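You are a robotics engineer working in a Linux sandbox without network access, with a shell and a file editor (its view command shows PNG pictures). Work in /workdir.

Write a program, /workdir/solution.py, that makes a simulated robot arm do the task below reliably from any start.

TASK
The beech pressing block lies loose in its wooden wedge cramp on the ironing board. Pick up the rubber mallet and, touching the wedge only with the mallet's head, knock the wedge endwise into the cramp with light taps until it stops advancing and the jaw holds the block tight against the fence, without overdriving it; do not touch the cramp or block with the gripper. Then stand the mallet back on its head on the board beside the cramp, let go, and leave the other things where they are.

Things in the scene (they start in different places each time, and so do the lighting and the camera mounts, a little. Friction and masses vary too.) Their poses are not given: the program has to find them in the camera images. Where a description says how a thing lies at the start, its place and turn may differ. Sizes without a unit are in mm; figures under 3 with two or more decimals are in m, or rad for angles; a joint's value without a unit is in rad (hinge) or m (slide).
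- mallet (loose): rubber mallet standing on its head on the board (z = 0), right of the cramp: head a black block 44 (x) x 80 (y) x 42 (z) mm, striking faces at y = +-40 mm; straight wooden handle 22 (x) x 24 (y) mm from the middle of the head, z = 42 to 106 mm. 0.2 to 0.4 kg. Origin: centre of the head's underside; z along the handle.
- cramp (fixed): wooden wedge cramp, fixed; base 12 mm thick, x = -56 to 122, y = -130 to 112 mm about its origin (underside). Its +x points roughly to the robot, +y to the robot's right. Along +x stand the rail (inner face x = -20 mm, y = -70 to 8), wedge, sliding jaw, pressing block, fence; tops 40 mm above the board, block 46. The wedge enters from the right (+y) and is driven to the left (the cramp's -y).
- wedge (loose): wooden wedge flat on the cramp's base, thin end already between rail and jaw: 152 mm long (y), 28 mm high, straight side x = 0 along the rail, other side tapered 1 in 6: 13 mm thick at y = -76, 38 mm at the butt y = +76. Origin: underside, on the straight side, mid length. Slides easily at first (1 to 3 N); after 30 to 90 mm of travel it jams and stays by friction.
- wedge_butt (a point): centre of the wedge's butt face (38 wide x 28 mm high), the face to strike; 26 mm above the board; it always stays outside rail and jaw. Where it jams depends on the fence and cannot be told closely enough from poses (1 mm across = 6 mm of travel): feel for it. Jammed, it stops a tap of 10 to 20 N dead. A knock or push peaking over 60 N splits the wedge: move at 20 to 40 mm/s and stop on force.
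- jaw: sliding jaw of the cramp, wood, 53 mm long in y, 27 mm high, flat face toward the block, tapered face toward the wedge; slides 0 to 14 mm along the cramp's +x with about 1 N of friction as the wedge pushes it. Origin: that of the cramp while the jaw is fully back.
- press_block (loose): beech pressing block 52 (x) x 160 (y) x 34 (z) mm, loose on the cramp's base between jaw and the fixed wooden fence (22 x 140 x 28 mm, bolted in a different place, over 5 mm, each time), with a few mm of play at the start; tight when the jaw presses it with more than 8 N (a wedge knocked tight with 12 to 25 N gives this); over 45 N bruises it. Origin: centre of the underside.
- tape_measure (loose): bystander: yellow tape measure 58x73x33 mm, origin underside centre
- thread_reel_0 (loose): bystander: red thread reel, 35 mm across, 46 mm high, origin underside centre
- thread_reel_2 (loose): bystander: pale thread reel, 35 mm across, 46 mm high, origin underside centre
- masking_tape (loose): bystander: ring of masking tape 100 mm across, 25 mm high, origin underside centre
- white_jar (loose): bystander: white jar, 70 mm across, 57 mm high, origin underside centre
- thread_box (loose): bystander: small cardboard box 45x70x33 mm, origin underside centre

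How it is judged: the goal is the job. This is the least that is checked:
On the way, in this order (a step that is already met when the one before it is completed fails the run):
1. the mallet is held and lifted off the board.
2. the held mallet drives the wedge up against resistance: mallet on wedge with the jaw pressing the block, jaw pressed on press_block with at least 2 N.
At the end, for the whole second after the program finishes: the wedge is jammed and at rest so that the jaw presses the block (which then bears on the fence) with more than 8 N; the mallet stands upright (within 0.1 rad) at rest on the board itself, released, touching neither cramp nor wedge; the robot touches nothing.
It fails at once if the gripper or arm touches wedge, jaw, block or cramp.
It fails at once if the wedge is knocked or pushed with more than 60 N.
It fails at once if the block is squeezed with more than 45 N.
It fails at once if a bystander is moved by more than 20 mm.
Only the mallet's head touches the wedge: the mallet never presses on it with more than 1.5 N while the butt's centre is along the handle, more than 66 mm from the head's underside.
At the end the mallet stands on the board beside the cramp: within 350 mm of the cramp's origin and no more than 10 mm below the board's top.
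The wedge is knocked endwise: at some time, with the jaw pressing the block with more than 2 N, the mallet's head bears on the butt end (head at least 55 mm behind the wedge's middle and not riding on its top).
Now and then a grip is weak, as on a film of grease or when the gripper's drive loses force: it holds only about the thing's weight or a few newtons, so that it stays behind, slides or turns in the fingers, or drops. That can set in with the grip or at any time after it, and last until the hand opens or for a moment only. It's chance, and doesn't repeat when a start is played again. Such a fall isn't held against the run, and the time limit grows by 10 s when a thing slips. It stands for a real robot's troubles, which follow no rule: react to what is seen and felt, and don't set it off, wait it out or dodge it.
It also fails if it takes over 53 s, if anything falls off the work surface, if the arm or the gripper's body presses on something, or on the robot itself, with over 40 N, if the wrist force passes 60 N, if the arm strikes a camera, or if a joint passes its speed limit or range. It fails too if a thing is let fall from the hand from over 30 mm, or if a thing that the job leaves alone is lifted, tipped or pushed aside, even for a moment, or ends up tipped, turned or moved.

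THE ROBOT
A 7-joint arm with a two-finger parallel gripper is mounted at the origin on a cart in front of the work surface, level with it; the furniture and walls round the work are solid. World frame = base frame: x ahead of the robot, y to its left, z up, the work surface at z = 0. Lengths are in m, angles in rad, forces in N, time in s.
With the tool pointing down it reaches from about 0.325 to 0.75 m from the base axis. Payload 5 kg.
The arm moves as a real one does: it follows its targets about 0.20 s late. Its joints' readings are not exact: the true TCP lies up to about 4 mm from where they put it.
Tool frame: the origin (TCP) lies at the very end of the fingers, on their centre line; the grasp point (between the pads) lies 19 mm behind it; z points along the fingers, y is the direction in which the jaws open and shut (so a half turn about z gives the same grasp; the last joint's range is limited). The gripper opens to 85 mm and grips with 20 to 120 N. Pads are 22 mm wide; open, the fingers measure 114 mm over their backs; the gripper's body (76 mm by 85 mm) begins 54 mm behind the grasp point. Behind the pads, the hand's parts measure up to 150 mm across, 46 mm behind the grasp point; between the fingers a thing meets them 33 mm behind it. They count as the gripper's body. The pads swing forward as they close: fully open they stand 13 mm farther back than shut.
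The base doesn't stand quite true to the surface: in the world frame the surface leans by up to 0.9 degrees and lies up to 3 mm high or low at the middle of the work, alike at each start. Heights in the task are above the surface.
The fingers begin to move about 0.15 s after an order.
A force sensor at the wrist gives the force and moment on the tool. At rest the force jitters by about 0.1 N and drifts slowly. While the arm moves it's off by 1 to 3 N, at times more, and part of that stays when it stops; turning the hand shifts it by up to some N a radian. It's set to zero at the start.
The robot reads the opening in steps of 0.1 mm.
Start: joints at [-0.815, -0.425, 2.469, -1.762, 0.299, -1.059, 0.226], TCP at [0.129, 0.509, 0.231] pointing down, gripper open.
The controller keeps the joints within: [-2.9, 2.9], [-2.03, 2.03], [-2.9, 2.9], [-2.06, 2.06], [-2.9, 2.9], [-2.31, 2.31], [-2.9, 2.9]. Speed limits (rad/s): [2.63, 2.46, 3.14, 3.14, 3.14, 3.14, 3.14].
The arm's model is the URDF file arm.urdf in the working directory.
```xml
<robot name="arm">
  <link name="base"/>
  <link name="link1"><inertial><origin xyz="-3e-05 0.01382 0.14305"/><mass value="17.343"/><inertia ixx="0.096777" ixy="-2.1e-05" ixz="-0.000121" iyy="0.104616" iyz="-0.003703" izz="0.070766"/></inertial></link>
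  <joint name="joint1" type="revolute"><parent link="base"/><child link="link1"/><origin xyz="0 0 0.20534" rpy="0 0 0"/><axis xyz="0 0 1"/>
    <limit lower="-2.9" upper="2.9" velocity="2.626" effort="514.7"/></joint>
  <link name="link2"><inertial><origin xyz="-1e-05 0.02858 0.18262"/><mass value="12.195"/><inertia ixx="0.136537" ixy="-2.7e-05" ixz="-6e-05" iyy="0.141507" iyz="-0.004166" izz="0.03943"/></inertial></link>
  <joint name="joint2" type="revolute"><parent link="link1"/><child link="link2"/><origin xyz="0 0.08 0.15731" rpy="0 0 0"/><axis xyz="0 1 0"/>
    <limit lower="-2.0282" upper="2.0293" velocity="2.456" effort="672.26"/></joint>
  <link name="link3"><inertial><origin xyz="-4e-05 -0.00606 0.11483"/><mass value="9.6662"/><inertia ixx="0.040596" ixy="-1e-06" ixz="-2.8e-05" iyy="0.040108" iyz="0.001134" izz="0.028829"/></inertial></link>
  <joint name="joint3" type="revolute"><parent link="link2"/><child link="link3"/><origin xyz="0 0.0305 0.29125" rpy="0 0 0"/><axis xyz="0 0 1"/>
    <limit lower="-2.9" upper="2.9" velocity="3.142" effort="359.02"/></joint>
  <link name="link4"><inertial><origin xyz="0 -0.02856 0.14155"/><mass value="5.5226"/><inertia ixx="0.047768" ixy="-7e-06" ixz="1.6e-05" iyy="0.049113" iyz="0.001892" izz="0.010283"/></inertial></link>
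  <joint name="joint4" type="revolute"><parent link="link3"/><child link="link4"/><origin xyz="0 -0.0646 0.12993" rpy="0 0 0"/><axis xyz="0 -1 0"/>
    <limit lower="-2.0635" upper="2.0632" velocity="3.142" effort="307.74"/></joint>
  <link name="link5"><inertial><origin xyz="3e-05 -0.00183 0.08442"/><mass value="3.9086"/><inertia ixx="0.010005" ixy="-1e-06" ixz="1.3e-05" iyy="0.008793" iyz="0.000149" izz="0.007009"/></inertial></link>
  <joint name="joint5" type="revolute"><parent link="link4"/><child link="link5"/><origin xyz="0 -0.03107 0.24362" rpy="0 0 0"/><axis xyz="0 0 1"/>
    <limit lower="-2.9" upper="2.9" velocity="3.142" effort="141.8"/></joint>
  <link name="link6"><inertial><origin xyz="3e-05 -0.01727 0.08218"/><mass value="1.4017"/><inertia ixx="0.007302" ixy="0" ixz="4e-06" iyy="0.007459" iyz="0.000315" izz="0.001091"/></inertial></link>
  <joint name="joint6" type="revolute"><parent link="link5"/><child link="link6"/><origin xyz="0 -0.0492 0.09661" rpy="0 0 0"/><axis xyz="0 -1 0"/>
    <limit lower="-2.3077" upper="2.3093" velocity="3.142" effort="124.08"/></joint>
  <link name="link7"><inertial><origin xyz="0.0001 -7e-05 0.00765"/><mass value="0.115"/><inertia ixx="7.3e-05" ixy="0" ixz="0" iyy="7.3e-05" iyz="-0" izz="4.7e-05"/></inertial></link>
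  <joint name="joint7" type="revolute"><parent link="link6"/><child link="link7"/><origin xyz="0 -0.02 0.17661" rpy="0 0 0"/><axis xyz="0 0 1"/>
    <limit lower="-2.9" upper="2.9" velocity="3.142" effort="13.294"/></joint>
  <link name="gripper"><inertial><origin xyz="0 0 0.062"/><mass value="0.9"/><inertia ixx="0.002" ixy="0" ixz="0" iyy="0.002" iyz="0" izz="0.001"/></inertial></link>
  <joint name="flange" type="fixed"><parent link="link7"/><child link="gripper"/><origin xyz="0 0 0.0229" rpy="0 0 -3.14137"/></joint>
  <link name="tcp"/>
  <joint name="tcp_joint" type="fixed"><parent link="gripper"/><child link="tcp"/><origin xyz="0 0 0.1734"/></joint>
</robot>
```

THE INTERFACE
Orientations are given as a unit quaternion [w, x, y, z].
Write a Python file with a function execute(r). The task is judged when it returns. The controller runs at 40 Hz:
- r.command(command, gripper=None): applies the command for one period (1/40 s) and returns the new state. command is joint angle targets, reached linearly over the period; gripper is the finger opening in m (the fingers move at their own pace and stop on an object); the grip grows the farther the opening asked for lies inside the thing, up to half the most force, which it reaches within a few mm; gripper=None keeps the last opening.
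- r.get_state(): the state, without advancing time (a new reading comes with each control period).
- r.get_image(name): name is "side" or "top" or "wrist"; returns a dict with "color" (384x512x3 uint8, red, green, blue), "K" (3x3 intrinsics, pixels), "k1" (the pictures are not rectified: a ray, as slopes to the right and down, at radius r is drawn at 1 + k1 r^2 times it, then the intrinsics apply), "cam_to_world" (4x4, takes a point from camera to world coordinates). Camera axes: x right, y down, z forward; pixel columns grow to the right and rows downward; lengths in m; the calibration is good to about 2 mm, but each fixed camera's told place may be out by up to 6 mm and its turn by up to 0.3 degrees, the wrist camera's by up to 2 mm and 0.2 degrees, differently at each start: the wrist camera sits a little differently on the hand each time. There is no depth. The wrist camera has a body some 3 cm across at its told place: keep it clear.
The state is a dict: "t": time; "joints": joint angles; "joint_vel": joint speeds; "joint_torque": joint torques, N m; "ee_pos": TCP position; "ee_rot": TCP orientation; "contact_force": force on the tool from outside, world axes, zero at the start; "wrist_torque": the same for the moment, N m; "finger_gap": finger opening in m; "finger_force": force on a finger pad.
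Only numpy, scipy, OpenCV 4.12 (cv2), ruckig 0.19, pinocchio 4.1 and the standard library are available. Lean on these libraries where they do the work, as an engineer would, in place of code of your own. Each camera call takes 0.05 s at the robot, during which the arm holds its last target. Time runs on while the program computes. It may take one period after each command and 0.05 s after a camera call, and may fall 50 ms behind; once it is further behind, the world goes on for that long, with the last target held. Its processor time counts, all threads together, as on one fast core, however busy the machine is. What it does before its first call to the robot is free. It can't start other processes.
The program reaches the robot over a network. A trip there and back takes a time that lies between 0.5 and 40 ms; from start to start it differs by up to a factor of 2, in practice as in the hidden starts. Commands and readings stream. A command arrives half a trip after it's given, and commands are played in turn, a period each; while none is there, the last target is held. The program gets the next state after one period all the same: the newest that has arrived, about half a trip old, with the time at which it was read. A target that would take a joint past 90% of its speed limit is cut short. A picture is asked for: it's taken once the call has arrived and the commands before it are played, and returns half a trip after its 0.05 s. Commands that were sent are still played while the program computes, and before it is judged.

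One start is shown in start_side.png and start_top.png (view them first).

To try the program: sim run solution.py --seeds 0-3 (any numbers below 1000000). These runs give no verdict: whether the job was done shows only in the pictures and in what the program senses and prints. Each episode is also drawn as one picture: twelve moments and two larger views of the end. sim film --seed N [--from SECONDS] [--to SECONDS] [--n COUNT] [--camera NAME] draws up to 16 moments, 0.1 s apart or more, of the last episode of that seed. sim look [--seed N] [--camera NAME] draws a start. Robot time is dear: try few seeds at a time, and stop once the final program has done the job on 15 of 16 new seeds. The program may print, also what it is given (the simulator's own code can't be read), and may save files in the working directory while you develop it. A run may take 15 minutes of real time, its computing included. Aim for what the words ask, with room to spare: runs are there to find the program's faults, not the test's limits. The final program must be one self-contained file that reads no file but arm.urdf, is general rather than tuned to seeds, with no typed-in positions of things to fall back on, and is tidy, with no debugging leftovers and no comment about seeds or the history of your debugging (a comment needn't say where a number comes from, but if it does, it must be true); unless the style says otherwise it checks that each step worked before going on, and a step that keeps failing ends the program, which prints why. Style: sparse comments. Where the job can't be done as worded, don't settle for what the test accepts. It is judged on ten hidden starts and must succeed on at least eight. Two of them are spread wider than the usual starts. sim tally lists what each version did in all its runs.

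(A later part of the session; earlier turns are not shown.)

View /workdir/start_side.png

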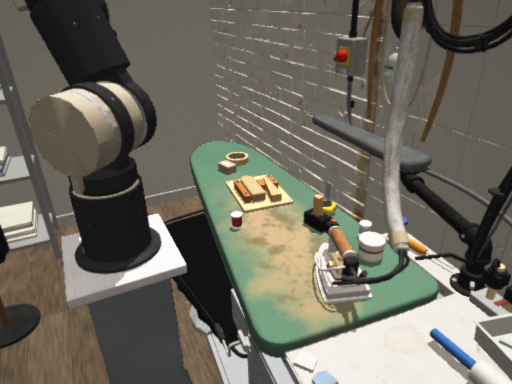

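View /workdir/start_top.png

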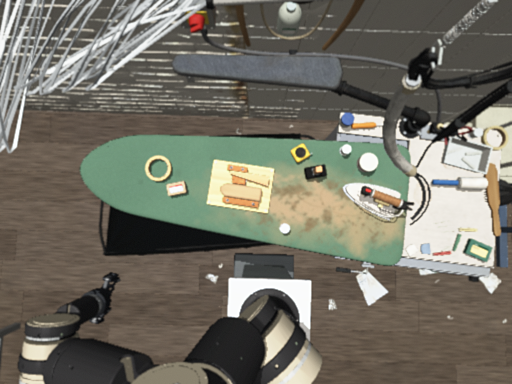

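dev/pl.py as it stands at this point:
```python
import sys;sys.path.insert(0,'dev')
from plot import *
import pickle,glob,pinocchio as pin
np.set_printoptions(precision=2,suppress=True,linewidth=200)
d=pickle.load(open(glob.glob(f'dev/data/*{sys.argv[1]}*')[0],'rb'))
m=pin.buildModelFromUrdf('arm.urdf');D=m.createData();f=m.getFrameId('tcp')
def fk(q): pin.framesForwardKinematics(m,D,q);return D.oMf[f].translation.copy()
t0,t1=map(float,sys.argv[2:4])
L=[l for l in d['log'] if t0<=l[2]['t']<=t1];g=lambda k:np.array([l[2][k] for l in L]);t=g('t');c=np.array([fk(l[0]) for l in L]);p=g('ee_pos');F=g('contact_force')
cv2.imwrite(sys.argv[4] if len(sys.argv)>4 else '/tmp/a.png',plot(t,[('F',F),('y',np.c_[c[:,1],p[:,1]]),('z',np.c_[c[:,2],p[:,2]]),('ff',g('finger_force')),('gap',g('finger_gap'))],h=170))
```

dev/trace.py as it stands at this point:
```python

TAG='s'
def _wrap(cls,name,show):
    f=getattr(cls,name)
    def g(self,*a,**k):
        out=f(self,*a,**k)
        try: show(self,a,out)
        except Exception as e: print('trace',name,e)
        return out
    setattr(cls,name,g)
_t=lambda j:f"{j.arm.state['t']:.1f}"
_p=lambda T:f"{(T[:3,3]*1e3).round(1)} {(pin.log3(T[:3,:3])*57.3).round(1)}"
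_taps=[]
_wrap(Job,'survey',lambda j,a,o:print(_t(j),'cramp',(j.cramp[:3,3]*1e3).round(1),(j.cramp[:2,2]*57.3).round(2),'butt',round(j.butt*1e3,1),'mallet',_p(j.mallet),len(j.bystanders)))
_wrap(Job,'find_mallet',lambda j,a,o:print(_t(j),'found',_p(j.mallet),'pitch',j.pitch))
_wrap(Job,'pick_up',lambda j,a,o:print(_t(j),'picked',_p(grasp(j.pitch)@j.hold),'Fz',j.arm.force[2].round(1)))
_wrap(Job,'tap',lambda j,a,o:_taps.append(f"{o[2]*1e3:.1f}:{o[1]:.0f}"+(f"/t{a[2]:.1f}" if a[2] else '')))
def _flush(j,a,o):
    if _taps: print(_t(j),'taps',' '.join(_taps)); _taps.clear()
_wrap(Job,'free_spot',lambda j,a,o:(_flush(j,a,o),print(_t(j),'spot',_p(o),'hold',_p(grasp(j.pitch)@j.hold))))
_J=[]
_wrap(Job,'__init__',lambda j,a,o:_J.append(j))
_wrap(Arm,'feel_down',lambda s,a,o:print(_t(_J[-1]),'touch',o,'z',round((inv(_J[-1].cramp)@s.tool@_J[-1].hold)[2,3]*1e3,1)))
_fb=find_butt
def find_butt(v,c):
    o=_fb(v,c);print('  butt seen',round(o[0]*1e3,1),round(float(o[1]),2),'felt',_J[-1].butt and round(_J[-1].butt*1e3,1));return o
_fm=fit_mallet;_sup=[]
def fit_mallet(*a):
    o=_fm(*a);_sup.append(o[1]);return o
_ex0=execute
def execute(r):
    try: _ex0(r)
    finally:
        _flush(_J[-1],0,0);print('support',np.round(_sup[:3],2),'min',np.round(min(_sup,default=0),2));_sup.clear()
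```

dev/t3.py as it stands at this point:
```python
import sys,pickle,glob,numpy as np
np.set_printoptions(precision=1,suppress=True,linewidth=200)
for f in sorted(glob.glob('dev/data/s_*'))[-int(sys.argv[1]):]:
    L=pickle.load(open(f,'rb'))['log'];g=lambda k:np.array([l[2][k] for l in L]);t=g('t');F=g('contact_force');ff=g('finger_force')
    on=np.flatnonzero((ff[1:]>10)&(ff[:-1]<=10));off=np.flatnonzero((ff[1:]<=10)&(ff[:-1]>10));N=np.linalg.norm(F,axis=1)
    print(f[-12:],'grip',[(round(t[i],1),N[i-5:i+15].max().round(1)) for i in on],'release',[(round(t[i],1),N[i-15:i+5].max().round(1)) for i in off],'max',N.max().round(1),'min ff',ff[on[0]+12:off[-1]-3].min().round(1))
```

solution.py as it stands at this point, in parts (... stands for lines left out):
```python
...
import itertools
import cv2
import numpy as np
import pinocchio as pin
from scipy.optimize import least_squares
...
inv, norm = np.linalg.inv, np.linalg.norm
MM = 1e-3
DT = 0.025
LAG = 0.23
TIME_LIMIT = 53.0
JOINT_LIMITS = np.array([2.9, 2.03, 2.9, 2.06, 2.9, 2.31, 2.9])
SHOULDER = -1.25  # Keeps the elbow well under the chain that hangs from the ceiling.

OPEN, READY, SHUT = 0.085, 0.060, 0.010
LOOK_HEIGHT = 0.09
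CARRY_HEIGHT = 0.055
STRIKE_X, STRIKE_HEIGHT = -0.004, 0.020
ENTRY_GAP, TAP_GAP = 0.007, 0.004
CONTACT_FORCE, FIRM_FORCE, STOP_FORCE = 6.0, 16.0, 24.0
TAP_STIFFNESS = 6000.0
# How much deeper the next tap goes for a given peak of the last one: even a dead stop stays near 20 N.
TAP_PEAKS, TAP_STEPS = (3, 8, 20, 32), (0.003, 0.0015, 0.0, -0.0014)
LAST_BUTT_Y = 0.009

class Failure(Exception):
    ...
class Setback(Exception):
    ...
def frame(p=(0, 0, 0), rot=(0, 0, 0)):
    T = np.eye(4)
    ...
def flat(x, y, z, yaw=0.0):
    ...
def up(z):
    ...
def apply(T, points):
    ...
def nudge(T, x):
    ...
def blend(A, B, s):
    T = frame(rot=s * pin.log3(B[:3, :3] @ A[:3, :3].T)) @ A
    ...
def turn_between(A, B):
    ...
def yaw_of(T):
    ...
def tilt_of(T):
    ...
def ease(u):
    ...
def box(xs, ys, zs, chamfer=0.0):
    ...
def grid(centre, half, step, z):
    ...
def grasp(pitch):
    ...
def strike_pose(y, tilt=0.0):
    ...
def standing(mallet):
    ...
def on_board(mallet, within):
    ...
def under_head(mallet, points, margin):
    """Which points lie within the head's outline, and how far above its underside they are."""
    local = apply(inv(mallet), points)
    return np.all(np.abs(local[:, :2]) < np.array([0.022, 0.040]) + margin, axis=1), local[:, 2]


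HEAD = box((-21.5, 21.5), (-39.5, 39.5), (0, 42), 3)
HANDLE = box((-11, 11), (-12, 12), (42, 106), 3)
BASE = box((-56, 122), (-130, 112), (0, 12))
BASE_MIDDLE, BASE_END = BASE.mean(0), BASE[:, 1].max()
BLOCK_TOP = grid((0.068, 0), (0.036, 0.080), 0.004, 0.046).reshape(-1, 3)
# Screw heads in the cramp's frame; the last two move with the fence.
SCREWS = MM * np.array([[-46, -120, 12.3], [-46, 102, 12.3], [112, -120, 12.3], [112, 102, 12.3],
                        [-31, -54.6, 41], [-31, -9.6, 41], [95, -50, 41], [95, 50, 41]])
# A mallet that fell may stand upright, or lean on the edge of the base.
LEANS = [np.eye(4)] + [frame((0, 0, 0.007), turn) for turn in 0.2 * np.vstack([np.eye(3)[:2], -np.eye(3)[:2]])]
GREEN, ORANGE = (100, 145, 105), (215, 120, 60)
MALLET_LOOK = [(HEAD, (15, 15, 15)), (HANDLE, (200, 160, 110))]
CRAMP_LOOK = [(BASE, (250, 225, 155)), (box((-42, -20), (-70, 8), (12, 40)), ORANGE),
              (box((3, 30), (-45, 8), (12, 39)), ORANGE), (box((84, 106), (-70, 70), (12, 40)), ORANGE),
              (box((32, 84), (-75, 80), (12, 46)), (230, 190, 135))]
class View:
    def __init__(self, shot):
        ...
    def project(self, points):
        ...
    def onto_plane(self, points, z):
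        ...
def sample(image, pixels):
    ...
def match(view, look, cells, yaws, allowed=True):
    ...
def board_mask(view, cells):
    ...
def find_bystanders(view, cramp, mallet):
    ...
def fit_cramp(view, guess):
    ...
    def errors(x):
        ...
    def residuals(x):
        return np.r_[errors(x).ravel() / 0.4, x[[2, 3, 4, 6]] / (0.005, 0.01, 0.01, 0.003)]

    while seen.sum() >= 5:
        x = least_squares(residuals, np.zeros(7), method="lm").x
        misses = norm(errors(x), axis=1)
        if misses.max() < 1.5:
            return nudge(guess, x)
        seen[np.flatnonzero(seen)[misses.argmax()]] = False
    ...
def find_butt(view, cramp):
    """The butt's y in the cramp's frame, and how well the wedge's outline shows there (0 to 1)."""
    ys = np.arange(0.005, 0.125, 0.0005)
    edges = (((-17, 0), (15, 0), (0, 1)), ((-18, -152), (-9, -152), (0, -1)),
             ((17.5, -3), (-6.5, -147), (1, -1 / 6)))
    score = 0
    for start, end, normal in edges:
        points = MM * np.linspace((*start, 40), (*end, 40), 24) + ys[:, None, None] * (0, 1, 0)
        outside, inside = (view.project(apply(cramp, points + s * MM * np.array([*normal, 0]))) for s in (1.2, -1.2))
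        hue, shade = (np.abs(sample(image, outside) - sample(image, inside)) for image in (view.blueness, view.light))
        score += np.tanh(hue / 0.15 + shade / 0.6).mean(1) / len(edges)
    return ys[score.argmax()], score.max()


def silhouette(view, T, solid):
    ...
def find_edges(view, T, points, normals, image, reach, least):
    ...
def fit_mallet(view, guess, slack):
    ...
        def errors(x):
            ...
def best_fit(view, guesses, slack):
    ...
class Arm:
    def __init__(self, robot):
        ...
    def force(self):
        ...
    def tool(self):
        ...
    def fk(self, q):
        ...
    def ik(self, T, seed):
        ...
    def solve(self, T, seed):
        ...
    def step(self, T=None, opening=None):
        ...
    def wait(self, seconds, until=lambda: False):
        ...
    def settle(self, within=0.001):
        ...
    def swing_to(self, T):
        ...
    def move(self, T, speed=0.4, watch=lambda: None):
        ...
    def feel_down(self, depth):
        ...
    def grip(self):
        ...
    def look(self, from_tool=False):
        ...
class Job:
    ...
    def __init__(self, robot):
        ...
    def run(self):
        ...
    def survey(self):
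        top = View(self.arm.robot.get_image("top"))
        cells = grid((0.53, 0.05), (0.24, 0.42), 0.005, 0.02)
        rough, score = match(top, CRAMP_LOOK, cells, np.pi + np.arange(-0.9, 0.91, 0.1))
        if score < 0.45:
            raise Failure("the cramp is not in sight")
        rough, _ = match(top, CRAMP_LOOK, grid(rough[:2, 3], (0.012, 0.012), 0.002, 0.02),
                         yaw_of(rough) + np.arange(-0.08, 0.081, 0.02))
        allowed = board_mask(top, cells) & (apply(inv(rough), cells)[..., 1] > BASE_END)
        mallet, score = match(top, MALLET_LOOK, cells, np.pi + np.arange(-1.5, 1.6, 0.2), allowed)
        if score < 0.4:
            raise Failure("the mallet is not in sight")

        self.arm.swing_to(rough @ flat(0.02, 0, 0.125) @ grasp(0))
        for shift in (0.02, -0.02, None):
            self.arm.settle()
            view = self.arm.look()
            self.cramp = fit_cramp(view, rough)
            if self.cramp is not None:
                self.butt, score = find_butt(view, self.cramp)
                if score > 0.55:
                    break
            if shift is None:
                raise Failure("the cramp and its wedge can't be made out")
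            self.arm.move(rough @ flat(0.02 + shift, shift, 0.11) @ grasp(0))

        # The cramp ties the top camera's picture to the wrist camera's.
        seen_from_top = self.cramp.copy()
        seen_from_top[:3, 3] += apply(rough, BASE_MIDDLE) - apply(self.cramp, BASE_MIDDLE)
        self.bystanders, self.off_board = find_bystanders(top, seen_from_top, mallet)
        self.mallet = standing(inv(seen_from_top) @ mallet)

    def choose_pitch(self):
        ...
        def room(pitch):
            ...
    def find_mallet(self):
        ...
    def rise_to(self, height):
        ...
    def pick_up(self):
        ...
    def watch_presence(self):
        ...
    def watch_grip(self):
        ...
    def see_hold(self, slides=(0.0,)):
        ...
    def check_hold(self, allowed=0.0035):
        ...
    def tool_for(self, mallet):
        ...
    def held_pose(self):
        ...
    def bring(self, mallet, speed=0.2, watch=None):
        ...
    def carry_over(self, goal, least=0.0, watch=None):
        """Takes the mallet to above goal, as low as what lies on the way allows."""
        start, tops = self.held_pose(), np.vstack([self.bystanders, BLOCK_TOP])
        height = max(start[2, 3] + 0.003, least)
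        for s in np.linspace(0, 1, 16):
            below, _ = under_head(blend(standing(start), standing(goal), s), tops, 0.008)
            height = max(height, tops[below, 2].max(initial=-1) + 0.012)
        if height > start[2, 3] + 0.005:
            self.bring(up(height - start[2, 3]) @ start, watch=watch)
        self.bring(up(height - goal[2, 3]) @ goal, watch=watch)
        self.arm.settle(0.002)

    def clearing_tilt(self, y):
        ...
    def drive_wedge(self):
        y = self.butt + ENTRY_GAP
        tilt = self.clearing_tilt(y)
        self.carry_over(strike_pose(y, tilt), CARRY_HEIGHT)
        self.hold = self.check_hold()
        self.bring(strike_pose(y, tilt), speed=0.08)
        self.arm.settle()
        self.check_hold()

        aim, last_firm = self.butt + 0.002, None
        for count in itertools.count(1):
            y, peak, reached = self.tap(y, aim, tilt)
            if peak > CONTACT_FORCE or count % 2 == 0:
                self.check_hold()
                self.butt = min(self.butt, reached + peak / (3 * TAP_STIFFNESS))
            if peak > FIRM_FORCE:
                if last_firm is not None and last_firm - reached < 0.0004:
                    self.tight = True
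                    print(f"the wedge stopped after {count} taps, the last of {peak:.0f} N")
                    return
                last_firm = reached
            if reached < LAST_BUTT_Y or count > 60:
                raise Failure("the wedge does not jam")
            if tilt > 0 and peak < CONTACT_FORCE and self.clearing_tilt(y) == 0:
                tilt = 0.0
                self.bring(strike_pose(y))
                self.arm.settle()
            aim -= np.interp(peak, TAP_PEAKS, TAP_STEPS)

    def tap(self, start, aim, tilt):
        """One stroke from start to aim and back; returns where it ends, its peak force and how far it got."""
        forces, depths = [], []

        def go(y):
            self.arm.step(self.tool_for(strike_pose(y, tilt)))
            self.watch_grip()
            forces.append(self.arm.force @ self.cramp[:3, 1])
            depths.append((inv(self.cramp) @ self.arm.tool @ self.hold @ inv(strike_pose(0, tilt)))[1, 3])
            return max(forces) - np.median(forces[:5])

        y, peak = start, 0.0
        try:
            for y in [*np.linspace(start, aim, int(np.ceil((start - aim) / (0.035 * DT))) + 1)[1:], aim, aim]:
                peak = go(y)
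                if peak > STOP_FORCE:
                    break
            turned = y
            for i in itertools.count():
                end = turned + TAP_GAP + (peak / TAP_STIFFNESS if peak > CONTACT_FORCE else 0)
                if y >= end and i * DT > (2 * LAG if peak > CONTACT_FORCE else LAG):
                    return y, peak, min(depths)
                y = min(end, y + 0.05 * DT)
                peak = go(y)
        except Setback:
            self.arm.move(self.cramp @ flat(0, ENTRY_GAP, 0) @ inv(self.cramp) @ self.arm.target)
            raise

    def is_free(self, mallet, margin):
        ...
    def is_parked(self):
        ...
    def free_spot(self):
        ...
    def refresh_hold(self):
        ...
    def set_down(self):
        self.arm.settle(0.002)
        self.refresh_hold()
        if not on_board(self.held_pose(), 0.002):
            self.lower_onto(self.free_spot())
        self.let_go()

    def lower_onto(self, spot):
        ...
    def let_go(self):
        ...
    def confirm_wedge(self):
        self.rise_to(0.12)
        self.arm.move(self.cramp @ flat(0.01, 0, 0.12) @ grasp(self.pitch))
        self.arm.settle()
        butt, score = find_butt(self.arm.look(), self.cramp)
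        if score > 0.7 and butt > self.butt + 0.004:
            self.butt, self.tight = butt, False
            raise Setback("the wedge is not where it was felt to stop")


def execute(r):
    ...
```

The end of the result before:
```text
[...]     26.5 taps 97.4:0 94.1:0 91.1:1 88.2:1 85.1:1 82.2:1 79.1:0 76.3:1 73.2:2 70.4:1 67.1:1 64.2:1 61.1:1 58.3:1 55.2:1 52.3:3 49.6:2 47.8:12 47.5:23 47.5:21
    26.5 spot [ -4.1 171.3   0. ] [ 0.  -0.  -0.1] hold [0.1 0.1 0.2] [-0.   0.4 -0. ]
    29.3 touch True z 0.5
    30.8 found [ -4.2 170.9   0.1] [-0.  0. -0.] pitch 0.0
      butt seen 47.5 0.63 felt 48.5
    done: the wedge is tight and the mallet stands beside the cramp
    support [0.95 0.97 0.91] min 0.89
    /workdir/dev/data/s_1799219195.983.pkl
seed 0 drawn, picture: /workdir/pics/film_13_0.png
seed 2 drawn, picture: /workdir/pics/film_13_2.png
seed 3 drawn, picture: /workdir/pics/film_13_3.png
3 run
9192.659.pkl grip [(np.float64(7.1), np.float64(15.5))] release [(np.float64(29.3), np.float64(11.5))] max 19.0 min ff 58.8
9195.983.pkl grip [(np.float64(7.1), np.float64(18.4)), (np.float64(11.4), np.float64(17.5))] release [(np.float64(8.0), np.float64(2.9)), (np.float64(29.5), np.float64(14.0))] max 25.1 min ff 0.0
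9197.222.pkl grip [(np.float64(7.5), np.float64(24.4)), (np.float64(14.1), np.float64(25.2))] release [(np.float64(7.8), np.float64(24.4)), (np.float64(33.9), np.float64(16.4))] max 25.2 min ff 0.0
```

```bash
cd /workdir; python3 - <<'E'
import pickle,glob,numpy as np
np.set_printoptions(precision=2,suppress=True,linewidth=200)
for n,a,b in (('9197.222',6.9,10.8),('9195.983',6.7,8.2),('9192.659',6.7,7.7)):
    L=pickle.load(open(glob.glob(f'dev/data/*{n}*')[0],'rb'))['log'];print(n)
    for k,(q,g,s) in enumerate(L):
        if a<s['t']<b and (s['t']<8.3 or k%6==0): print(round(s['t'],3),g and round(g*1e3,1),round(s['finger_gap']*1e3,1),round(s['finger_force'],1),s['contact_force'],round(s['ee_pos'][2]*1e3,1))
E
```

```text
9197.222
6.917 None 60.0 0.0 [ 0.34 -0.81  0.26] 61.2
6.942 30.0 60.0 0.0 [ 0.6  -0.77  0.15] 61.0
6.967 None 60.0 0.0 [ 0.51 -0.9   0.08] 60.9
6.992 None 60.0 0.0 [ 0.69 -0.85  0.13] 60.8
7.017 None 60.0 0.0 [ 0.52 -0.88  0.02] 60.7
7.042 None 60.0 0.0 [ 0.58 -0.92  0.06] 60.7
7.067 None 60.0 0.0 [ 0.51 -0.91  0.05] 60.6
7.092 None 59.5 0.0 [ 0.51 -0.81 -0.03] 60.6
7.117 30.0 56.4 0.0 [ 0.57 -0.83 -0.11] 60.5
7.142 29.3 53.0 0.0 [ 0.59 -0.83  0.07] 60.5
7.167 28.7 49.3 0.0 [ 0.59 -0.75  0.11] 60.5
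7.192 28.0 45.5 0.0 [ 0.62 -0.83  0.1 ] 60.5
7.217 27.3 41.8 0.0 [ 0.53 -0.78 -0.1 ] 60.4
7.242 26.7 38.1 0.0 [ 0.67 -0.77 -0.11] 60.4
7.267 26.0 34.2 0.0 [ 0.48 -0.77 -0.09] 60.4
7.292 25.3 30.6 0.0 [ 0.54 -0.76 -0.14] 60.4
7.317 24.7 29.3 0.0 [ 0.67 -0.85 -0.03] 60.4
7.342 24.0 28.4 0.0 [ 0.74 -0.97 -0.01] 60.4
7.367 23.3 27.7 0.0 [ 0.63 -0.83 -0.06] 60.4
7.392 22.7 27.2 0.0 [ 0.6  -0.87  0.12] 60.3
7.417 22.0 26.5 0.0 [ 0.53 -0.86 -0.02] 60.3
7.442 21.3 25.8 0.0 [ 0.57 -0.84 -0.03] 60.3
7.467 20.7 25.1 0.0 [ 0.63 -0.96 -0.01] 60.3
7.492 20.0 24.4 0.0 [ 0.66 -0.89 -0.  ] 60.3
7.517 10.0 23.9 10.6 [-0.1  -2.43  8.54] 60.3
7.542 None 23.6 36.1 [ 0.09  0.06 16.53] 60.4
7.567 None 23.5 57.1 [-0.13  2.31 24.27] 60.4
7.658 None 23.5 57.7 [-0.35  1.15 17.97] 60.4
7.683 None 23.5 57.7 [-0.4   1.01 17.89] 60.4
7.708 None 23.5 57.7 [-0.39  1.03 17.89] 60.4
7.733 None 23.3 59.3 [ 1.42 -0.66  3.5 ] 60.4
7.758 None 23.3 59.0 [ 1.03 -0.54 -0.36] 60.4
7.783 None 23.3 59.0 [ 1.19 -0.72  1.13] 60.4
7.808 None 23.6 32.1 [ 1.05 -0.28 -1.75] 60.3
7.833 None 23.9 14.0 [ 1.14 -0.59 -1.24] 60.4
7.858 None 23.9 8.6 [ 1.68 -0.22 -0.66] 60.6
7.883 None 23.9 7.2 [ 1.26  0.42 -0.51] 61.0
7.908 None 23.9 6.7 [ 0.7   0.96 -0.42] 61.8
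7.933 None 23.9 6.5 [ 0.62  1.27 -0.46] 62.7
7.958 None 23.9 6.4 [ 0.54  0.5  -0.73] 63.8
7.983 None 23.9 6.4 [ 0.05 -0.1  -0.47] 64.9
8.008 None 24.0 6.4 [ 0.54 -0.33 -0.5 ] 65.9
8.033 None 24.0 6.4 [ 0.81 -0.3  -0.49] 66.8
8.058 None 24.0 6.3 [ 0.98  0.18 -0.53] 67.4
8.083 None 24.0 5.4 [ 0.94 -0.18 -0.13] 67.8
8.175 None 24.0 4.0 [ 0.42 -1.95 -0.31] 68.3
8.2 None 24.0 4.0 [ 0.41 -2.03 -0.27] 68.3
8.225 None 24.0 4.1 [ 0.48 -2.03 -0.22] 68.3
8.25 None 23.9 5.3 [ 0.6  -2.28 -0.48] 68.4
8.275 None 23.9 5.9 [ 0.53 -2.18 -0.72] 68.5
8.325 None 23.9 6.3 [ 0.27 -2.72 -0.42] 68.9
8.55 None 23.9 6.3 [ 0.7  -1.43 -0.68] 71.4
8.7 None 23.9 6.3 [ 0.43 -1.74 -0.57] 71.6
8.85 None 23.9 6.5 [ 0.41 -1.98  0.28] 71.5
9.0 None 23.9 6.7 [ 0.2  -2.63  0.66] 70.7
9.15 None 23.9 6.8 [ 0.46 -1.62  0.59] 70.0
9.3 None 23.9 7.0 [ 0.41 -1.46  0.57] 69.4
9.45 None 23.9 7.2 [ 0.64 -1.19  0.68] 68.9
9.6 None 23.9 6.4 [ 1.   -0.9   0.79] 68.2
9.75 None 24.0 6.4 [ 0.73 -0.75  0.56] 67.6
9.9 None 24.0 6.4 [ 0.63 -0.32  0.55] 67.0
10.05 None 24.0 6.4 [ 0.7  -0.21  0.51] 66.4
10.2 None 24.0 6.4 [ 0.79 -0.11  0.58] 65.8
10.35 None 24.0 6.4 [ 0.88 -0.41  0.52] 65.2
10.5 None 24.0 6.3 [ 0.9  -0.14  0.65] 64.8
10.717 None 24.0 6.4 [ 0.8  -0.08  0.71] 64.7
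9195.983
6.717 30.0 56.4 0.0 [-0.06 -0.19 -0.16] 61.1
6.742 29.3 53.0 0.0 [ 0.03 -0.19 -0.06] 61.1
6.767 28.7 49.3 0.0 [ 0.04 -0.1  -0.02] 61.1
6.792 28.0 45.5 0.0 [-0.   -0.14 -0.1 ] 61.1
6.817 27.3 41.8 0.0 [-0.07 -0.29  0.05] 61.0
6.842 26.7 38.1 0.0 [-0.08 -0.22 -0.17] 61.0
6.867 26.0 34.2 0.0 [-0.06 -0.21 -0.13] 61.0
6.892 25.3 30.6 0.0 [-0.01 -0.3  -0.16] 61.0
6.917 24.7 29.3 0.0 [ 0.06 -0.25 -0.05] 61.0
6.942 24.0 28.4 0.0 [-0.13 -0.2  -0.02] 61.0
6.967 23.3 27.7 0.0 [-0.02 -0.17 -0.02] 61.0
6.992 22.7 27.2 0.0 [ 0.02 -0.29 -0.07] 61.0
7.017 22.0 26.5 0.0 [-0.08 -0.24  0.06] 61.0
7.042 21.3 25.8 0.0 [-0.11 -0.34 -0.04] 61.0
7.067 20.7 25.1 0.8 [-0.69 -2.18  1.86] 61.0
7.092 20.0 24.4 1.0 [-0.47 -2.42  2.43] 61.0
7.117 10.0 23.9 8.9 [-1.75 -5.31  7.73] 61.0
7.142 None 23.6 35.8 [-2.29 -5.01 12.24] 61.0
7.167 None 23.5 57.0 [-2.43 -5.36 17.48] 61.0
7.258 None 23.5 57.9 [-1.73 -3.32 14.24] 61.0
7.283 None 23.5 57.9 [-1.75 -3.38 13.81] 61.0
7.308 None 23.5 57.9 [-1.84 -3.46 13.35] 61.0
7.333 None 23.3 59.1 [-0.82 -2.01  2.51] 61.0
7.358 None 23.3 59.0 [-0.74 -2.39  2.16] 61.0
7.383 None 23.3 59.0 [-0.75 -2.44  2.58] 61.0
7.408 None 23.6 34.1 [ 0.06 -0.11 -2.77] 61.0
7.433 None 23.7 23.9 [ 0.13 -0.77 -2.5 ] 61.0
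7.458 None 23.7 20.5 [-0.04 -0.79 -2.35] 61.2
7.483 None 23.7 19.4 [ 0.36 -0.55 -2.39] 61.6
7.508 None 23.7 18.9 [ 0.58 -0.64 -2.77] 62.3
7.533 None 23.7 18.8 [ 1.04 -0.36 -2.67] 63.4
7.558 None 23.7 18.7 [ 0.54 -0.11 -2.55] 64.8
7.583 None 23.7 18.4 [-0.02  0.2  -2.22] 66.3
7.608 None 23.7 17.3 [-0.54  0.51 -1.34] 68.0
7.633 None 23.7 16.3 [ 0.11  0.84 -1.57] 69.5
7.658 None 23.7 15.5 [-0.41 -0.1  -1.32] 70.8
7.683 None 23.7 14.9 [-0.36  0.04 -1.06] 71.8
7.708 None 23.7 14.5 [ 0.04 -0.11 -1.2 ] 72.5
7.733 None 23.7 14.2 [ 0.14 -0.75 -1.09] 73.0
7.825 85.0 23.7 15.0 [-0.08 -1.93 -0.92] 73.6
7.85 None 23.7 17.2 [-0.08 -1.62 -1.52] 73.7
7.875 None 23.7 18.1 [ 0.01 -1.35 -1.57] 73.7
7.9 None 23.7 18.4 [-0.2  -1.12 -1.65] 73.8
7.925 None 23.7 18.4 [-0.13 -1.16 -1.84] 73.8
7.95 None 23.7 18.4 [-0.11 -0.98 -1.84] 73.9
7.975 None 24.3 0.1 [-0.22 -0.38 -0.33] 74.0
8.0 None 27.3 0.0 [-0.13 -0.35 -0.21] 74.1
8.025 None 30.9 0.0 [-0.15 -0.3   0.06] 74.2
8.05 None 34.5 0.0 [ 0.03 -0.4  -0.08] 74.2
8.075 None 38.2 0.0 [ 0.05 -0.41 -0.1 ] 74.3
8.1 None 42.0 0.0 [ 0.01 -0.36 -0.23] 74.3
8.125 None 45.7 0.0 [ 0.03 -0.46 -0.08] 74.3
8.15 None 49.4 0.0 [-0.05 -0.39 -0.21] 74.3
8.175 None 53.1 0.0 [-0.04 -0.4  -0.28] 74.4
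9192.659
6.708 None 60.0 0.0 [-0.18 -0.16 -0.07] 61.0
6.733 30.0 57.5 0.0 [-0.18 -0.19 -0.22] 60.9
6.758 29.3 54.1 0.0 [-0.15 -0.19 -0.19] 60.9
6.783 28.7 50.5 0.0 [-0.24 -0.25 -0.1 ] 60.9
6.808 28.0 46.8 0.0 [-0.11 -0.23  0.02] 60.8
6.833 27.3 43.1 0.0 [-0.25 -0.18 -0.04] 60.8
6.858 26.7 39.3 0.0 [-0.23 -0.16  0.02] 60.8
6.883 26.0 35.6 0.0 [-0.21 -0.22  0.01] 60.8
6.908 25.3 31.7 0.0 [-0.33 -0.16 -0.03] 60.8
6.933 24.7 29.8 0.0 [-0.26 -0.2   0.15] 60.8
6.958 24.0 28.8 0.0 [-0.23 -0.08  0.07] 60.7
6.983 23.3 28.2 0.0 [-0.25 -0.18  0.12] 60.7
7.008 22.7 27.5 0.0 [-0.23 -0.15  0.08] 60.7
7.033 22.0 26.8 0.0 [-0.32 -0.09  0.09] 60.7
7.058 21.3 26.1 0.0 [-0.24 -0.12  0.1 ] 60.7
7.083 20.7 25.5 0.0 [-0.38 -0.08  0.05] 60.7
7.108 20.0 24.8 0.0 [-0.24 -0.16  0.18] 60.7
7.133 10.0 24.1 1.1 [-0.58 -2.05  2.13] 60.7
7.158 None 23.7 20.4 [-0.66  0.87 10.25] 60.8
7.183 None 23.6 41.6 [-1.36  0.86 14.86] 60.8
7.208 None 23.5 57.9 [-1.83  0.62 15.34] 60.8
7.308 None 23.3 58.4 [-1.45  0.99  4.37] 60.9
7.333 None 23.3 58.4 [-1.47  0.95  4.42] 60.9
7.358 None 23.3 58.4 [-1.51  0.95  4.44] 60.9
7.383 None 23.3 58.4 [-1.41  0.91  4.38] 60.9
7.408 None 23.3 58.4 [-1.57  1.02  4.52] 60.9
7.433 None 23.3 58.4 [-1.49  0.9   4.45] 60.9
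7.458 None 23.3 58.4 [-1.47  1.03  4.43] 60.9
7.483 None 23.3 58.5 [-0.56  1.58  1.27] 60.9
7.508 None 23.3 58.8 [ 0.1  -0.49 -3.62] 61.0
7.533 None 23.3 58.8 [ 0.18 -0.19 -3.39] 61.3
7.558 None 23.3 58.8 [ 0.01 -0.21 -3.61] 61.9
7.583 None 23.3 58.8 [-0.2  -0.48 -3.28] 62.8
7.608 None 23.3 58.8 [-0.23 -0.48 -3.01] 64.1
7.633 None 23.3 58.8 [-0.18 -0.39 -3.92] 65.8
7.658 None 23.3 58.8 [ 0.34 -0.45 -3.69] 67.8
7.683 None 23.3 58.8 [-0.09 -0.98 -3.58] 70.2
```

```bash
cd /workdir; python3 dev/pl.py 9192.659 19 26 /tmp/b.png; python3 - <<'E'
import pickle,glob,numpy as np,cv2,sys
sys.path.insert(0,'.')
from solution import *
rows=[]
for n in ('9195.983','9197.222'):
    d=pickle.load(open(glob.glob(f'dev/data/*{n}*')[0],'rb'));I=[d['img'][k][1] for k in (2,-1)]
    v=View(I[0]);rows.append(np.hstack([i['color'][...,::-1] for i in I]+[cv2.cvtColor(np.clip((v.blueness+1.3)*150,0,255).astype('u1'),8)]))
cv2.imwrite('/tmp/a.png',np.vstack(rows))
E
```

View /tmp/a.png

View /tmp/b.png

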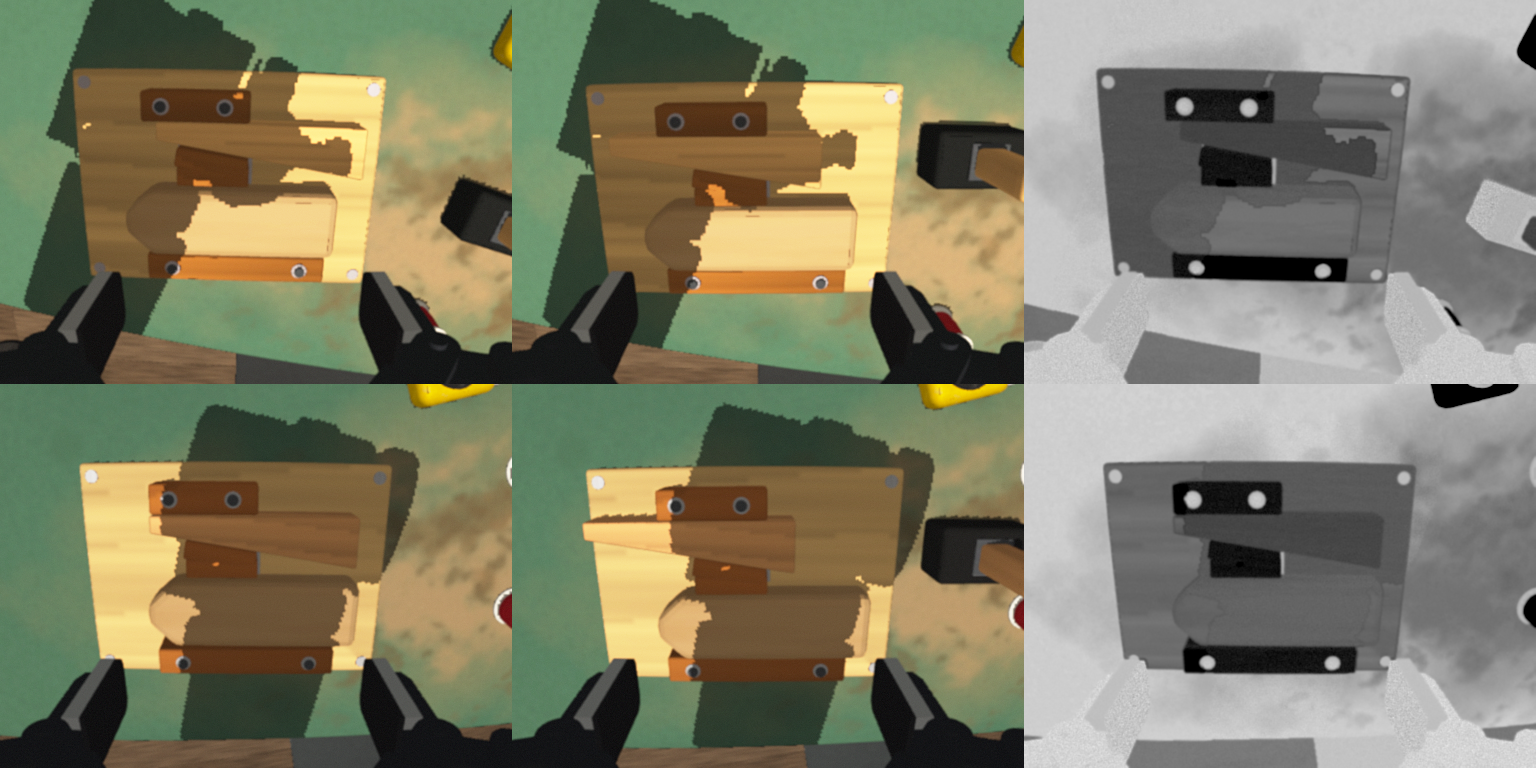

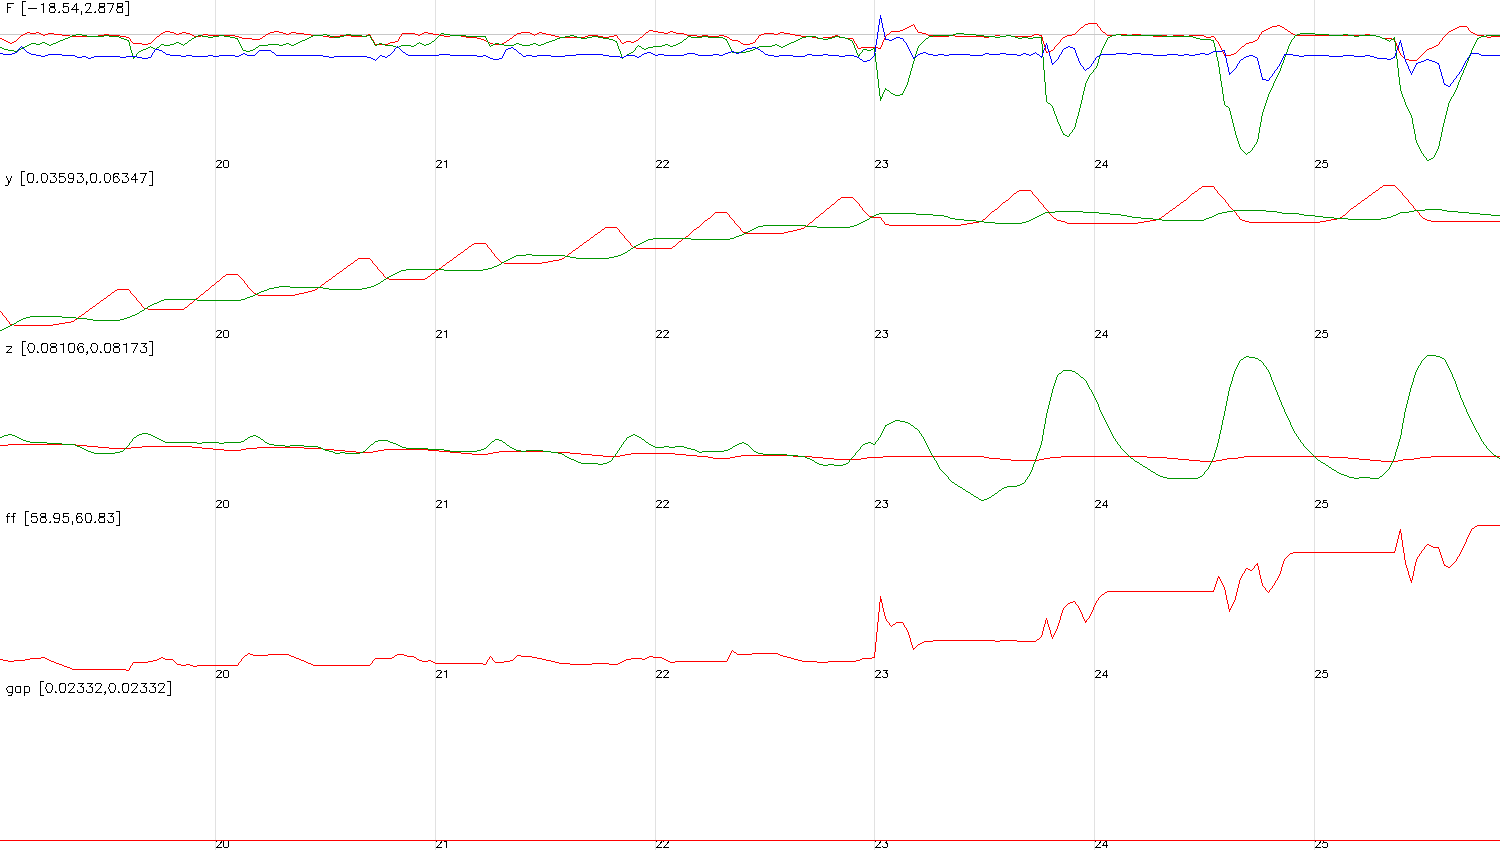

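```bash
cd /workdir; cat > dev/ed.py <<'E'
s=open('/workdir/solution.py').read()
def rep(a,b):
    global s
    assert s.count(a)==1,(s.count(a),a)
    s=s.replace(a,b);open('/workdir/solution.py','w').write(s)
E
python3 - <<'E'
exec(open('dev/ed.py').read())
rep("ENTRY_GAP, TAP_GAP = 0.007, 0.004","ENTRY_GAP, BACK_SWING = 0.008, 0.0075\nTAP_SPEED, RETURN_SPEED = 0.035, 0.09")
rep("turned + TAP_GAP + (peak / TAP_STIFFNESS if peak > CONTACT_FORCE else 0)","turned + BACK_SWING + (peak / TAP_STIFFNESS if peak > CONTACT_FORCE else 0)")
rep("(0.035 * DT)","(TAP_SPEED * DT)")
rep("y + 0.05 * DT","y + RETURN_SPEED * DT")
rep("aim, last_firm = self.butt + 0.002, None","aim, last_firm = self.butt, None")
rep("and how well the wedge's outline shows there (0 to 1).","or None if no place clearly fits the wedge's outline best.")
rep("    return ys[score.argmax()], score.max()\n","""    butt = ys[score.argmax()]
    return butt if score.max() > score[np.abs(ys - butt) > 0.005].max() + 0.1 else None
""")
rep("""        self.arm.swing_to(rough @ flat(0.02, 0, 0.125) @ grasp(0))
        for shift in (0.02, -0.02, None):
            self.arm.settle()
            view = self.arm.look()
            self.cramp = fit_cramp(view, rough)
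            if self.cramp is not None:
                self.butt, score = find_butt(view, self.cramp)
                if score > 0.55:
                    break
            if shift is None:
                raise Failure("the cramp and its wedge can't be made out")
            self.arm.move(rough @ flat(0.02 + shift, shift, 0.11) @ grasp(0))
""","""        self.arm.swing_to(rough @ OVERVIEW)
        for shift in ((0, 0, 0), (0, 0.04, -0.01), (0.01, -0.04, -0.01), (-0.03, 0, 0.02)):
            self.arm.move(rough @ flat(*shift) @ OVERVIEW)
            self.arm.settle()
            view = self.arm.look()
            self.cramp = fit_cramp(view, rough)
            self.butt = None if self.cramp is None else find_butt(view, self.cramp)
            if self.butt is not None:
                break
        else:
            raise Failure("the cramp and its wedge can't be made out")
""")
rep("""# A mallet that fell""","""OVERVIEW = flat(0.015, -0.005, 0.125) @ grasp(0.1)
# A mallet that fell""")
rep("""        self.rise_to(0.12)
        self.arm.move(self.cramp @ flat(0.01, 0, 0.12) @ grasp(self.pitch))
        self.arm.settle()
        butt, score = find_butt(self.arm.look(), self.cramp)
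        if score > 0.7 and butt > self.butt + 0.004:
""","""        self.arm.move(self.cramp @ OVERVIEW)
        self.arm.settle()
        butt = find_butt(self.arm.look(), self.cramp)
        if butt is not None and butt > self.butt + 0.004:
""")
rep("""        self.arm.settle(0.002)
        self.refresh_hold()
        if not on_board(self.held_pose(), 0.002):""","""        self.arm.wait(LAG / 2)
        self.arm.settle()
        self.refresh_hold()
        if not on_board(self.held_pose(), 0.0025):""")
t=open('dev/trace.py').read()
t=t.replace("round(o[0]*1e3,1),round(float(o[1]),2),","o and round(o*1e3,1),")
open('dev/trace.py','w').write(t)
E
cat > dev/t4.py <<'E'
import sys,pickle,glob;sys.path.insert(0,'.')
src=open('solution.py').read().replace("    butt = ys[score.argmax()]\n","    butt = ys[score.argmax()];print('   butt %.1f %.2f prom %.2f'%(butt*1e3,score.max(),score.max()-score[np.abs(ys-butt)>.005].max()),end='')\n").replace("        if misses.max() < 1.5:\n","        if misses.max() < 1.5:\n            print(' screws',seen.sum(),misses.max().round(2),end='')\n")
exec(src)
for f in sorted(glob.glob('dev/data/s_*'))[-int(sys.argv[1]):]:
    d=pickle.load(open(f,'rb'));v=View(d['img'][1][1]);cells=grid((.53,.05),(.24,.42),.005,.02)
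    C,s=match(v,CRAMP_LOOK,cells,np.pi+np.arange(-.9,.91,.1));C,_=match(v,CRAMP_LOOK,grid(C[:2,3],(.012,.012),.002,.02),yaw_of(C)+np.arange(-.08,.081,.02))
    print(f[-12:],round(s,2),end='');c=fit_cramp(View(d['img'][2][1]),C)
    for k in (2,-1): find_butt(View(d['img'][k][1]),c)
    print()
E
python3 dev/t4.py 9
cat > dev/inj.py <<'E'

# fault injection for development
_mode=MODE
class _Inj:
    def __init__(s,r): s.r=r;s.on=False;s.done=False;s.t0=0
    def get_state(s): return s.r.get_state()
    def get_image(s,n): return s.r.get_image(n)
    def command(s,q,gripper=None):
        j=_J[-1];t=j.arm.state['t']
        if not s.done and j.hold is not None and j.arm.state['finger_force']>50:
            m=inv(j.cramp)@j.arm.tool@j.hold
            if _when(j,m,t): s.on=s.done=True;s.t0=t;print(f'{t:.1f} INJECT at',(m[:3,3]*1e3).round())
        if s.on:
            if gripper is not None and gripper>.05: s.on=False
            elif t-s.t0>_dur: s.on=False;gripper=SHUT
            elif j.arm.state['finger_gap']>.0235 and (inv(j.cramp)@j.arm.tool)[2,3]>.108 and t-s.t0>.45: gripper=SHUT
            else: gripper=_gap
        st=dict(s.r.command(q,gripper=gripper))
        if s.on or t-s.t0<_dur+.4 and s.done: st['finger_force']=60. if st['finger_gap']<.028 else st['finger_force']
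        return st
_when,_dur,_gap={
 'taps':(lambda j,m,t:m[2,3]<.024 and m[1,3]<.115,99,.0247),
 'blip':(lambda j,m,t:m[2,3]<.024 and m[1,3]<.100,.15,.0247),
 'edge':(lambda j,m,t:m[2,3]>.04 and m[1,3]<.147,99,.0255),
 'carry':(lambda j,m,t:m[2,3]>.05 and m[1,3]<j.mallet[1,3]-.015,99,.0255),
 'back':(lambda j,m,t:j.tight and m[1,3]>.10,99,.0247),
}[_mode]
_ex1=execute
def execute(r): _ex1(_Inj(r))
E
cat > dev/goi.sh <<'E'
#!/bin/bash
cd /workdir; (cat solution.py dev/trace.py; echo "MODE='$2'"; cat dev/inj.py dev/rec.py) > dev/inj_$2.py; sim run dev/inj_$2.py --seeds $1
E
chmod +x dev/goi.sh; dev/goi.sh 4 taps; dev/goi.sh 5 edge
```

```text
9003.950.pkl 0.83 screws 6 0.26   butt 90.0 0.89 prom 0.40   butt 42.0 0.90 prom 0.26
9011.141.pkl 0.87 screws 6 0.29   butt 81.5 0.76 prom 0.35   butt 28.0 0.88 prom 0.48
9192.659.pkl 0.8 screws 6 0.34   butt 94.5 0.85 prom 0.27   butt 33.5 0.94 prom 0.51
9195.983.pkl 0.82 screws 7 0.43   butt 93.5 0.64 prom 0.13   butt 47.5 0.63 prom 0.11
9197.222.pkl 0.87 screws 6 0.29   butt 81.5 0.76 prom 0.35   butt 28.0 0.88 prom 0.48
seed 4: ran (45.68 s, 0.41 s of it while the program computed)
  peaks (forces smoothed over 0.04 s; joint_speed as a share of its limit): {'wrist_N': 18.59, 'joint_speed': 0.5}
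  printed:
      butt seen 97.0 felt None
    3.4 cramp [557.9 191.   -3.2] [-0.04  0.05] butt 97.0 mallet [ 13.8 249.5   0. ] [ 0.   0.  25.6] 475
    4.9 found [ 11.  247.8  -0. ] [-0.  -0.  19.6] pitch 0.0
    8.0 picked [ 0.5  0.  -0.8] [-0.   0.4  0.1] Fz -2.5
    16.2 INJECT at [ -4. 115.  20.]
    17.0 s: the mallet has moved in the hand; trying again
    17.2 taps 98.7:1 96.0:1 92.6:1 89.9:0 86.6:0 83.9:0 80.6:0 77.9:1 74.7:1 72.4:4
    17.2 spot [ -5.4 163.    0. ] [ 0. -0. -0.] hold [-1.  -2.4 -8.7] [-1.6  0.9  0.2]
    18.3 touch True z 0.4
    19.8 found [ -6.2 161.7  -0.2] [-0.  -0.  -0.1] pitch 0.0
    22.8 picked [ 0.2  0.1 -0.5] [0.  0.4 0.3] Fz -2.1
    the wedge stopped after 19 taps, the last of 20 N
    38.2 taps 79.8:1 77.0:1 73.6:0 71.0:1 67.6:1 64.8:2 61.7:0 58.9:1 55.8:1 52.9:1 49.8:1 47.0:1 43.9:1 41.0:1 37.9:2 35.0:1 33.8:14 33.6:19 33.6:20
    38.2 spot [ -4.1 167.8   0. ] [ 0.  -0.  -0.2] hold [-0.   0.   0.2] [-0.1  0.4  0.3]
    41.3 touch True z -0.1
    42.9 found [ -4.5 167.6   0. ] [-0.  -0.  -0.2] pitch 0.0
      butt seen 33.5 felt 34.6
    done: the wedge is tight and the mallet stands beside the cramp
    support [0.99 0.96 0.9 ] min 0.81
    /workdir/dev/data/s_1799219345.304.pkl
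seed 4 drawn, picture: /workdir/pics/film_14_4.png
1 run
seed 5: ran (34.63 s, 0.31 s of it while the program computed)
  peaks (forces smoothed over 0.04 s; joint_speed as a share of its limit): {'wrist_N': 19.49, 'joint_speed': 0.45}
  printed:
      butt seen 100.5 felt None
    3.3 cramp [558.1 204.3  -2.9] [-0.02  0.17] butt 100.5 mallet [ -6.6 346.9   0. ] [  0.    0.  -16.1] 508
    5.6 found [-10.7 347.5  -0.3] [ -0.   -0.  -14.6] pitch 0.0
    8.6 picked [ 0.4  0.3 -0.9] [-0.2  0.7 -0.1] Fz -3.2
    the wedge stopped after 22 taps, the last of 19 N
    27.4 taps 102.3:1 99.4:1 96.2:0 93.4:1 90.0:0 87.4:2 84.1:0 81.3:0 78.1:0 75.4:1 72.1:0 69.4:3 66.2:2 63.4:1 60.2:1 57.4:1 54.3:2 51.4:2 48.7:7 48.5:15 48.4:19 48.4:19
    27.4 spot [ -4.2 174.6   0. ] [0.  0.  0.1] hold [ 0.3  0.2 -0.6] [-0.2  0.6 -0. ]
    30.4 touch True z -0.5
    31.9 found [ -4.5 174.3  -0.1] [-0.  -0.   0.3] pitch 0.0
      butt seen 48.5 felt 49.1
    done: the wedge is tight and the mallet stands beside the cramp
    support [0.92 0.9  0.81] min 0.81
    /workdir/dev/data/s_1799219385.907.pkl
seed 5 drawn, picture: /workdir/pics/film_15_5.png
1 run
```

```bash
cd /workdir; python3 - <<'E'
exec(open('dev/ed.py').read())
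rep("    score = 0\n","    score = 1\n")
rep("score += np.tanh(hue / 0.15 + shade / 0.6).mean(1) / len(edges)","score *= np.tanh(hue / 0.15 + shade / 0.6).mean(1)")
rep("score.max() > score[np.abs(ys - butt) > 0.005].max() + 0.1","score.max() > 1.5 * score[np.abs(ys - butt) > 0.005].max()")
E
sed -i 's/score.max()-score\[np.abs(ys-butt)>.005\].max()/score.max()\/score[np.abs(ys-butt)>.005].max()/' dev/t4.py; python3 dev/t4.py 9
sed -i "s/m\[1,3\]<.147/m[1,3]<j.butt+.050/" dev/inj.py; dev/goi.sh 6 edge; dev/goi.sh 11 carry
```

```text
9003.950.pkl 0.83 screws 6 0.26   butt 90.0 0.71 prom 12.10   butt 42.0 0.74 prom 6.06
9011.141.pkl 0.87 screws 6 0.29   butt 81.5 0.44 prom 30.30   butt 28.0 0.66 prom 66.98
9192.659.pkl 0.8 screws 6 0.34   butt 94.5 0.62 prom 6.99   butt 33.5 0.81 prom 49.87
9195.983.pkl 0.82 screws 7 0.43   butt 93.5 0.25 prom 6.42   butt 47.5 0.24 prom 3.89
9197.222.pkl 0.87 screws 6 0.29   butt 81.5 0.44 prom 30.30   butt 28.0 0.66 prom 71.42
9345.304.pkl 0.8 screws 8 0.29   butt 97.0 0.62 prom 12.00   butt 33.5 0.73 prom 35.44
9385.907.pkl 0.79 screws 8 0.33   butt 100.5 0.50 prom 3.41   butt 48.5 0.54 prom 2.11
seed 6: stopped at 9.80 s: the force at the wrist passed 60 N (9.8 s, 0.25 s of it while the program computed)
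  peaks (forces smoothed over 0.04 s; joint_speed as a share of its limit): {'wrist_N': 68.98, 'joint_speed': 0.46}
  printed:
      butt seen 100.5 felt None
    3.3 cramp [513.1  92.7  -0.6] [-0.02 -0.03] butt 100.5 mallet [-11.8 203.6   0. ] [ 0.   0.  19.7] 1112
    5.1 found [-10.7 198.9   0.1] [-0.  -0.  13.6] pitch 0.0
    8.1 picked [ 0.5  0.5 -0.4] [-0.1  0.4 -0.1] Fz -2.9
    8.9 INJECT at [ -5. 150.  58.]
    support [0.98 0.98 0.9 ] min 0.9
    /workdir/dev/data/s_1799219476.575.pkl
seed 6 drawn, picture: /workdir/pics/film_16_6.png
1 run
seed 11: ran (36.69 s, 0.73 s of it while the program computed)
  peaks (forces smoothed over 0.04 s; joint_speed as a share of its limit): {'wrist_N': 27.59, 'joint_speed': 0.48}
  printed:
      butt seen 86.5 felt None
    3.4 cramp [572.8 139.7  -2.2] [0.01 0.11] butt 86.5 mallet [-84. 312.   0.] [0.  0.  0.5] 773
    5.6 found [-87.6 306.8  -0.1] [-0. -0.  5.] pitch 0.0
    8.7 picked [ 0.5  0.6 -1.1] [ 0.   0.3 -0. ] Fz -2.8
    9.4 INJECT at [-80. 292.  55.]
    10.5 s: the mallet is not in the hand; trying again
    12.7 found [-59.4 266.   -0. ] [-0.   0.   3.1] pitch 0.0
    15.6 s: something is in the way; trying again
    17.3 found [-60.  266.2  -0.2] [-0. -0.  3.] pitch 0.0
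    19.5 s: something is in the way; trying again
    21.3 found [-60.1 266.4  -0.2] [-0.  -0.   2.9] pitch 0.0
    23.5 s: something is in the way; trying again
    25.3 found [-60.3 266.5  -0.2] [ 0. -0.  3.] pitch 0.0
    27.5 s: something is in the way; trying again
    29.2 found [-60.6 266.7  -0.1] [-0.  -0.   3.2] pitch 0.0
    31.4 s: something is in the way; trying again
    33.2 found [-60.7 266.9  -0.2] [-0.  -0.   3.2] pitch 0.0
    35.4 s: something is in the way; trying again
    stopped: too many setbacks
    support [1.   1.   0.93] min 0.19
    /workdir/dev/data/s_1799219512.884.pkl
seed 11 drawn, picture: /workdir/pics/film_17_11.png
1 run
```

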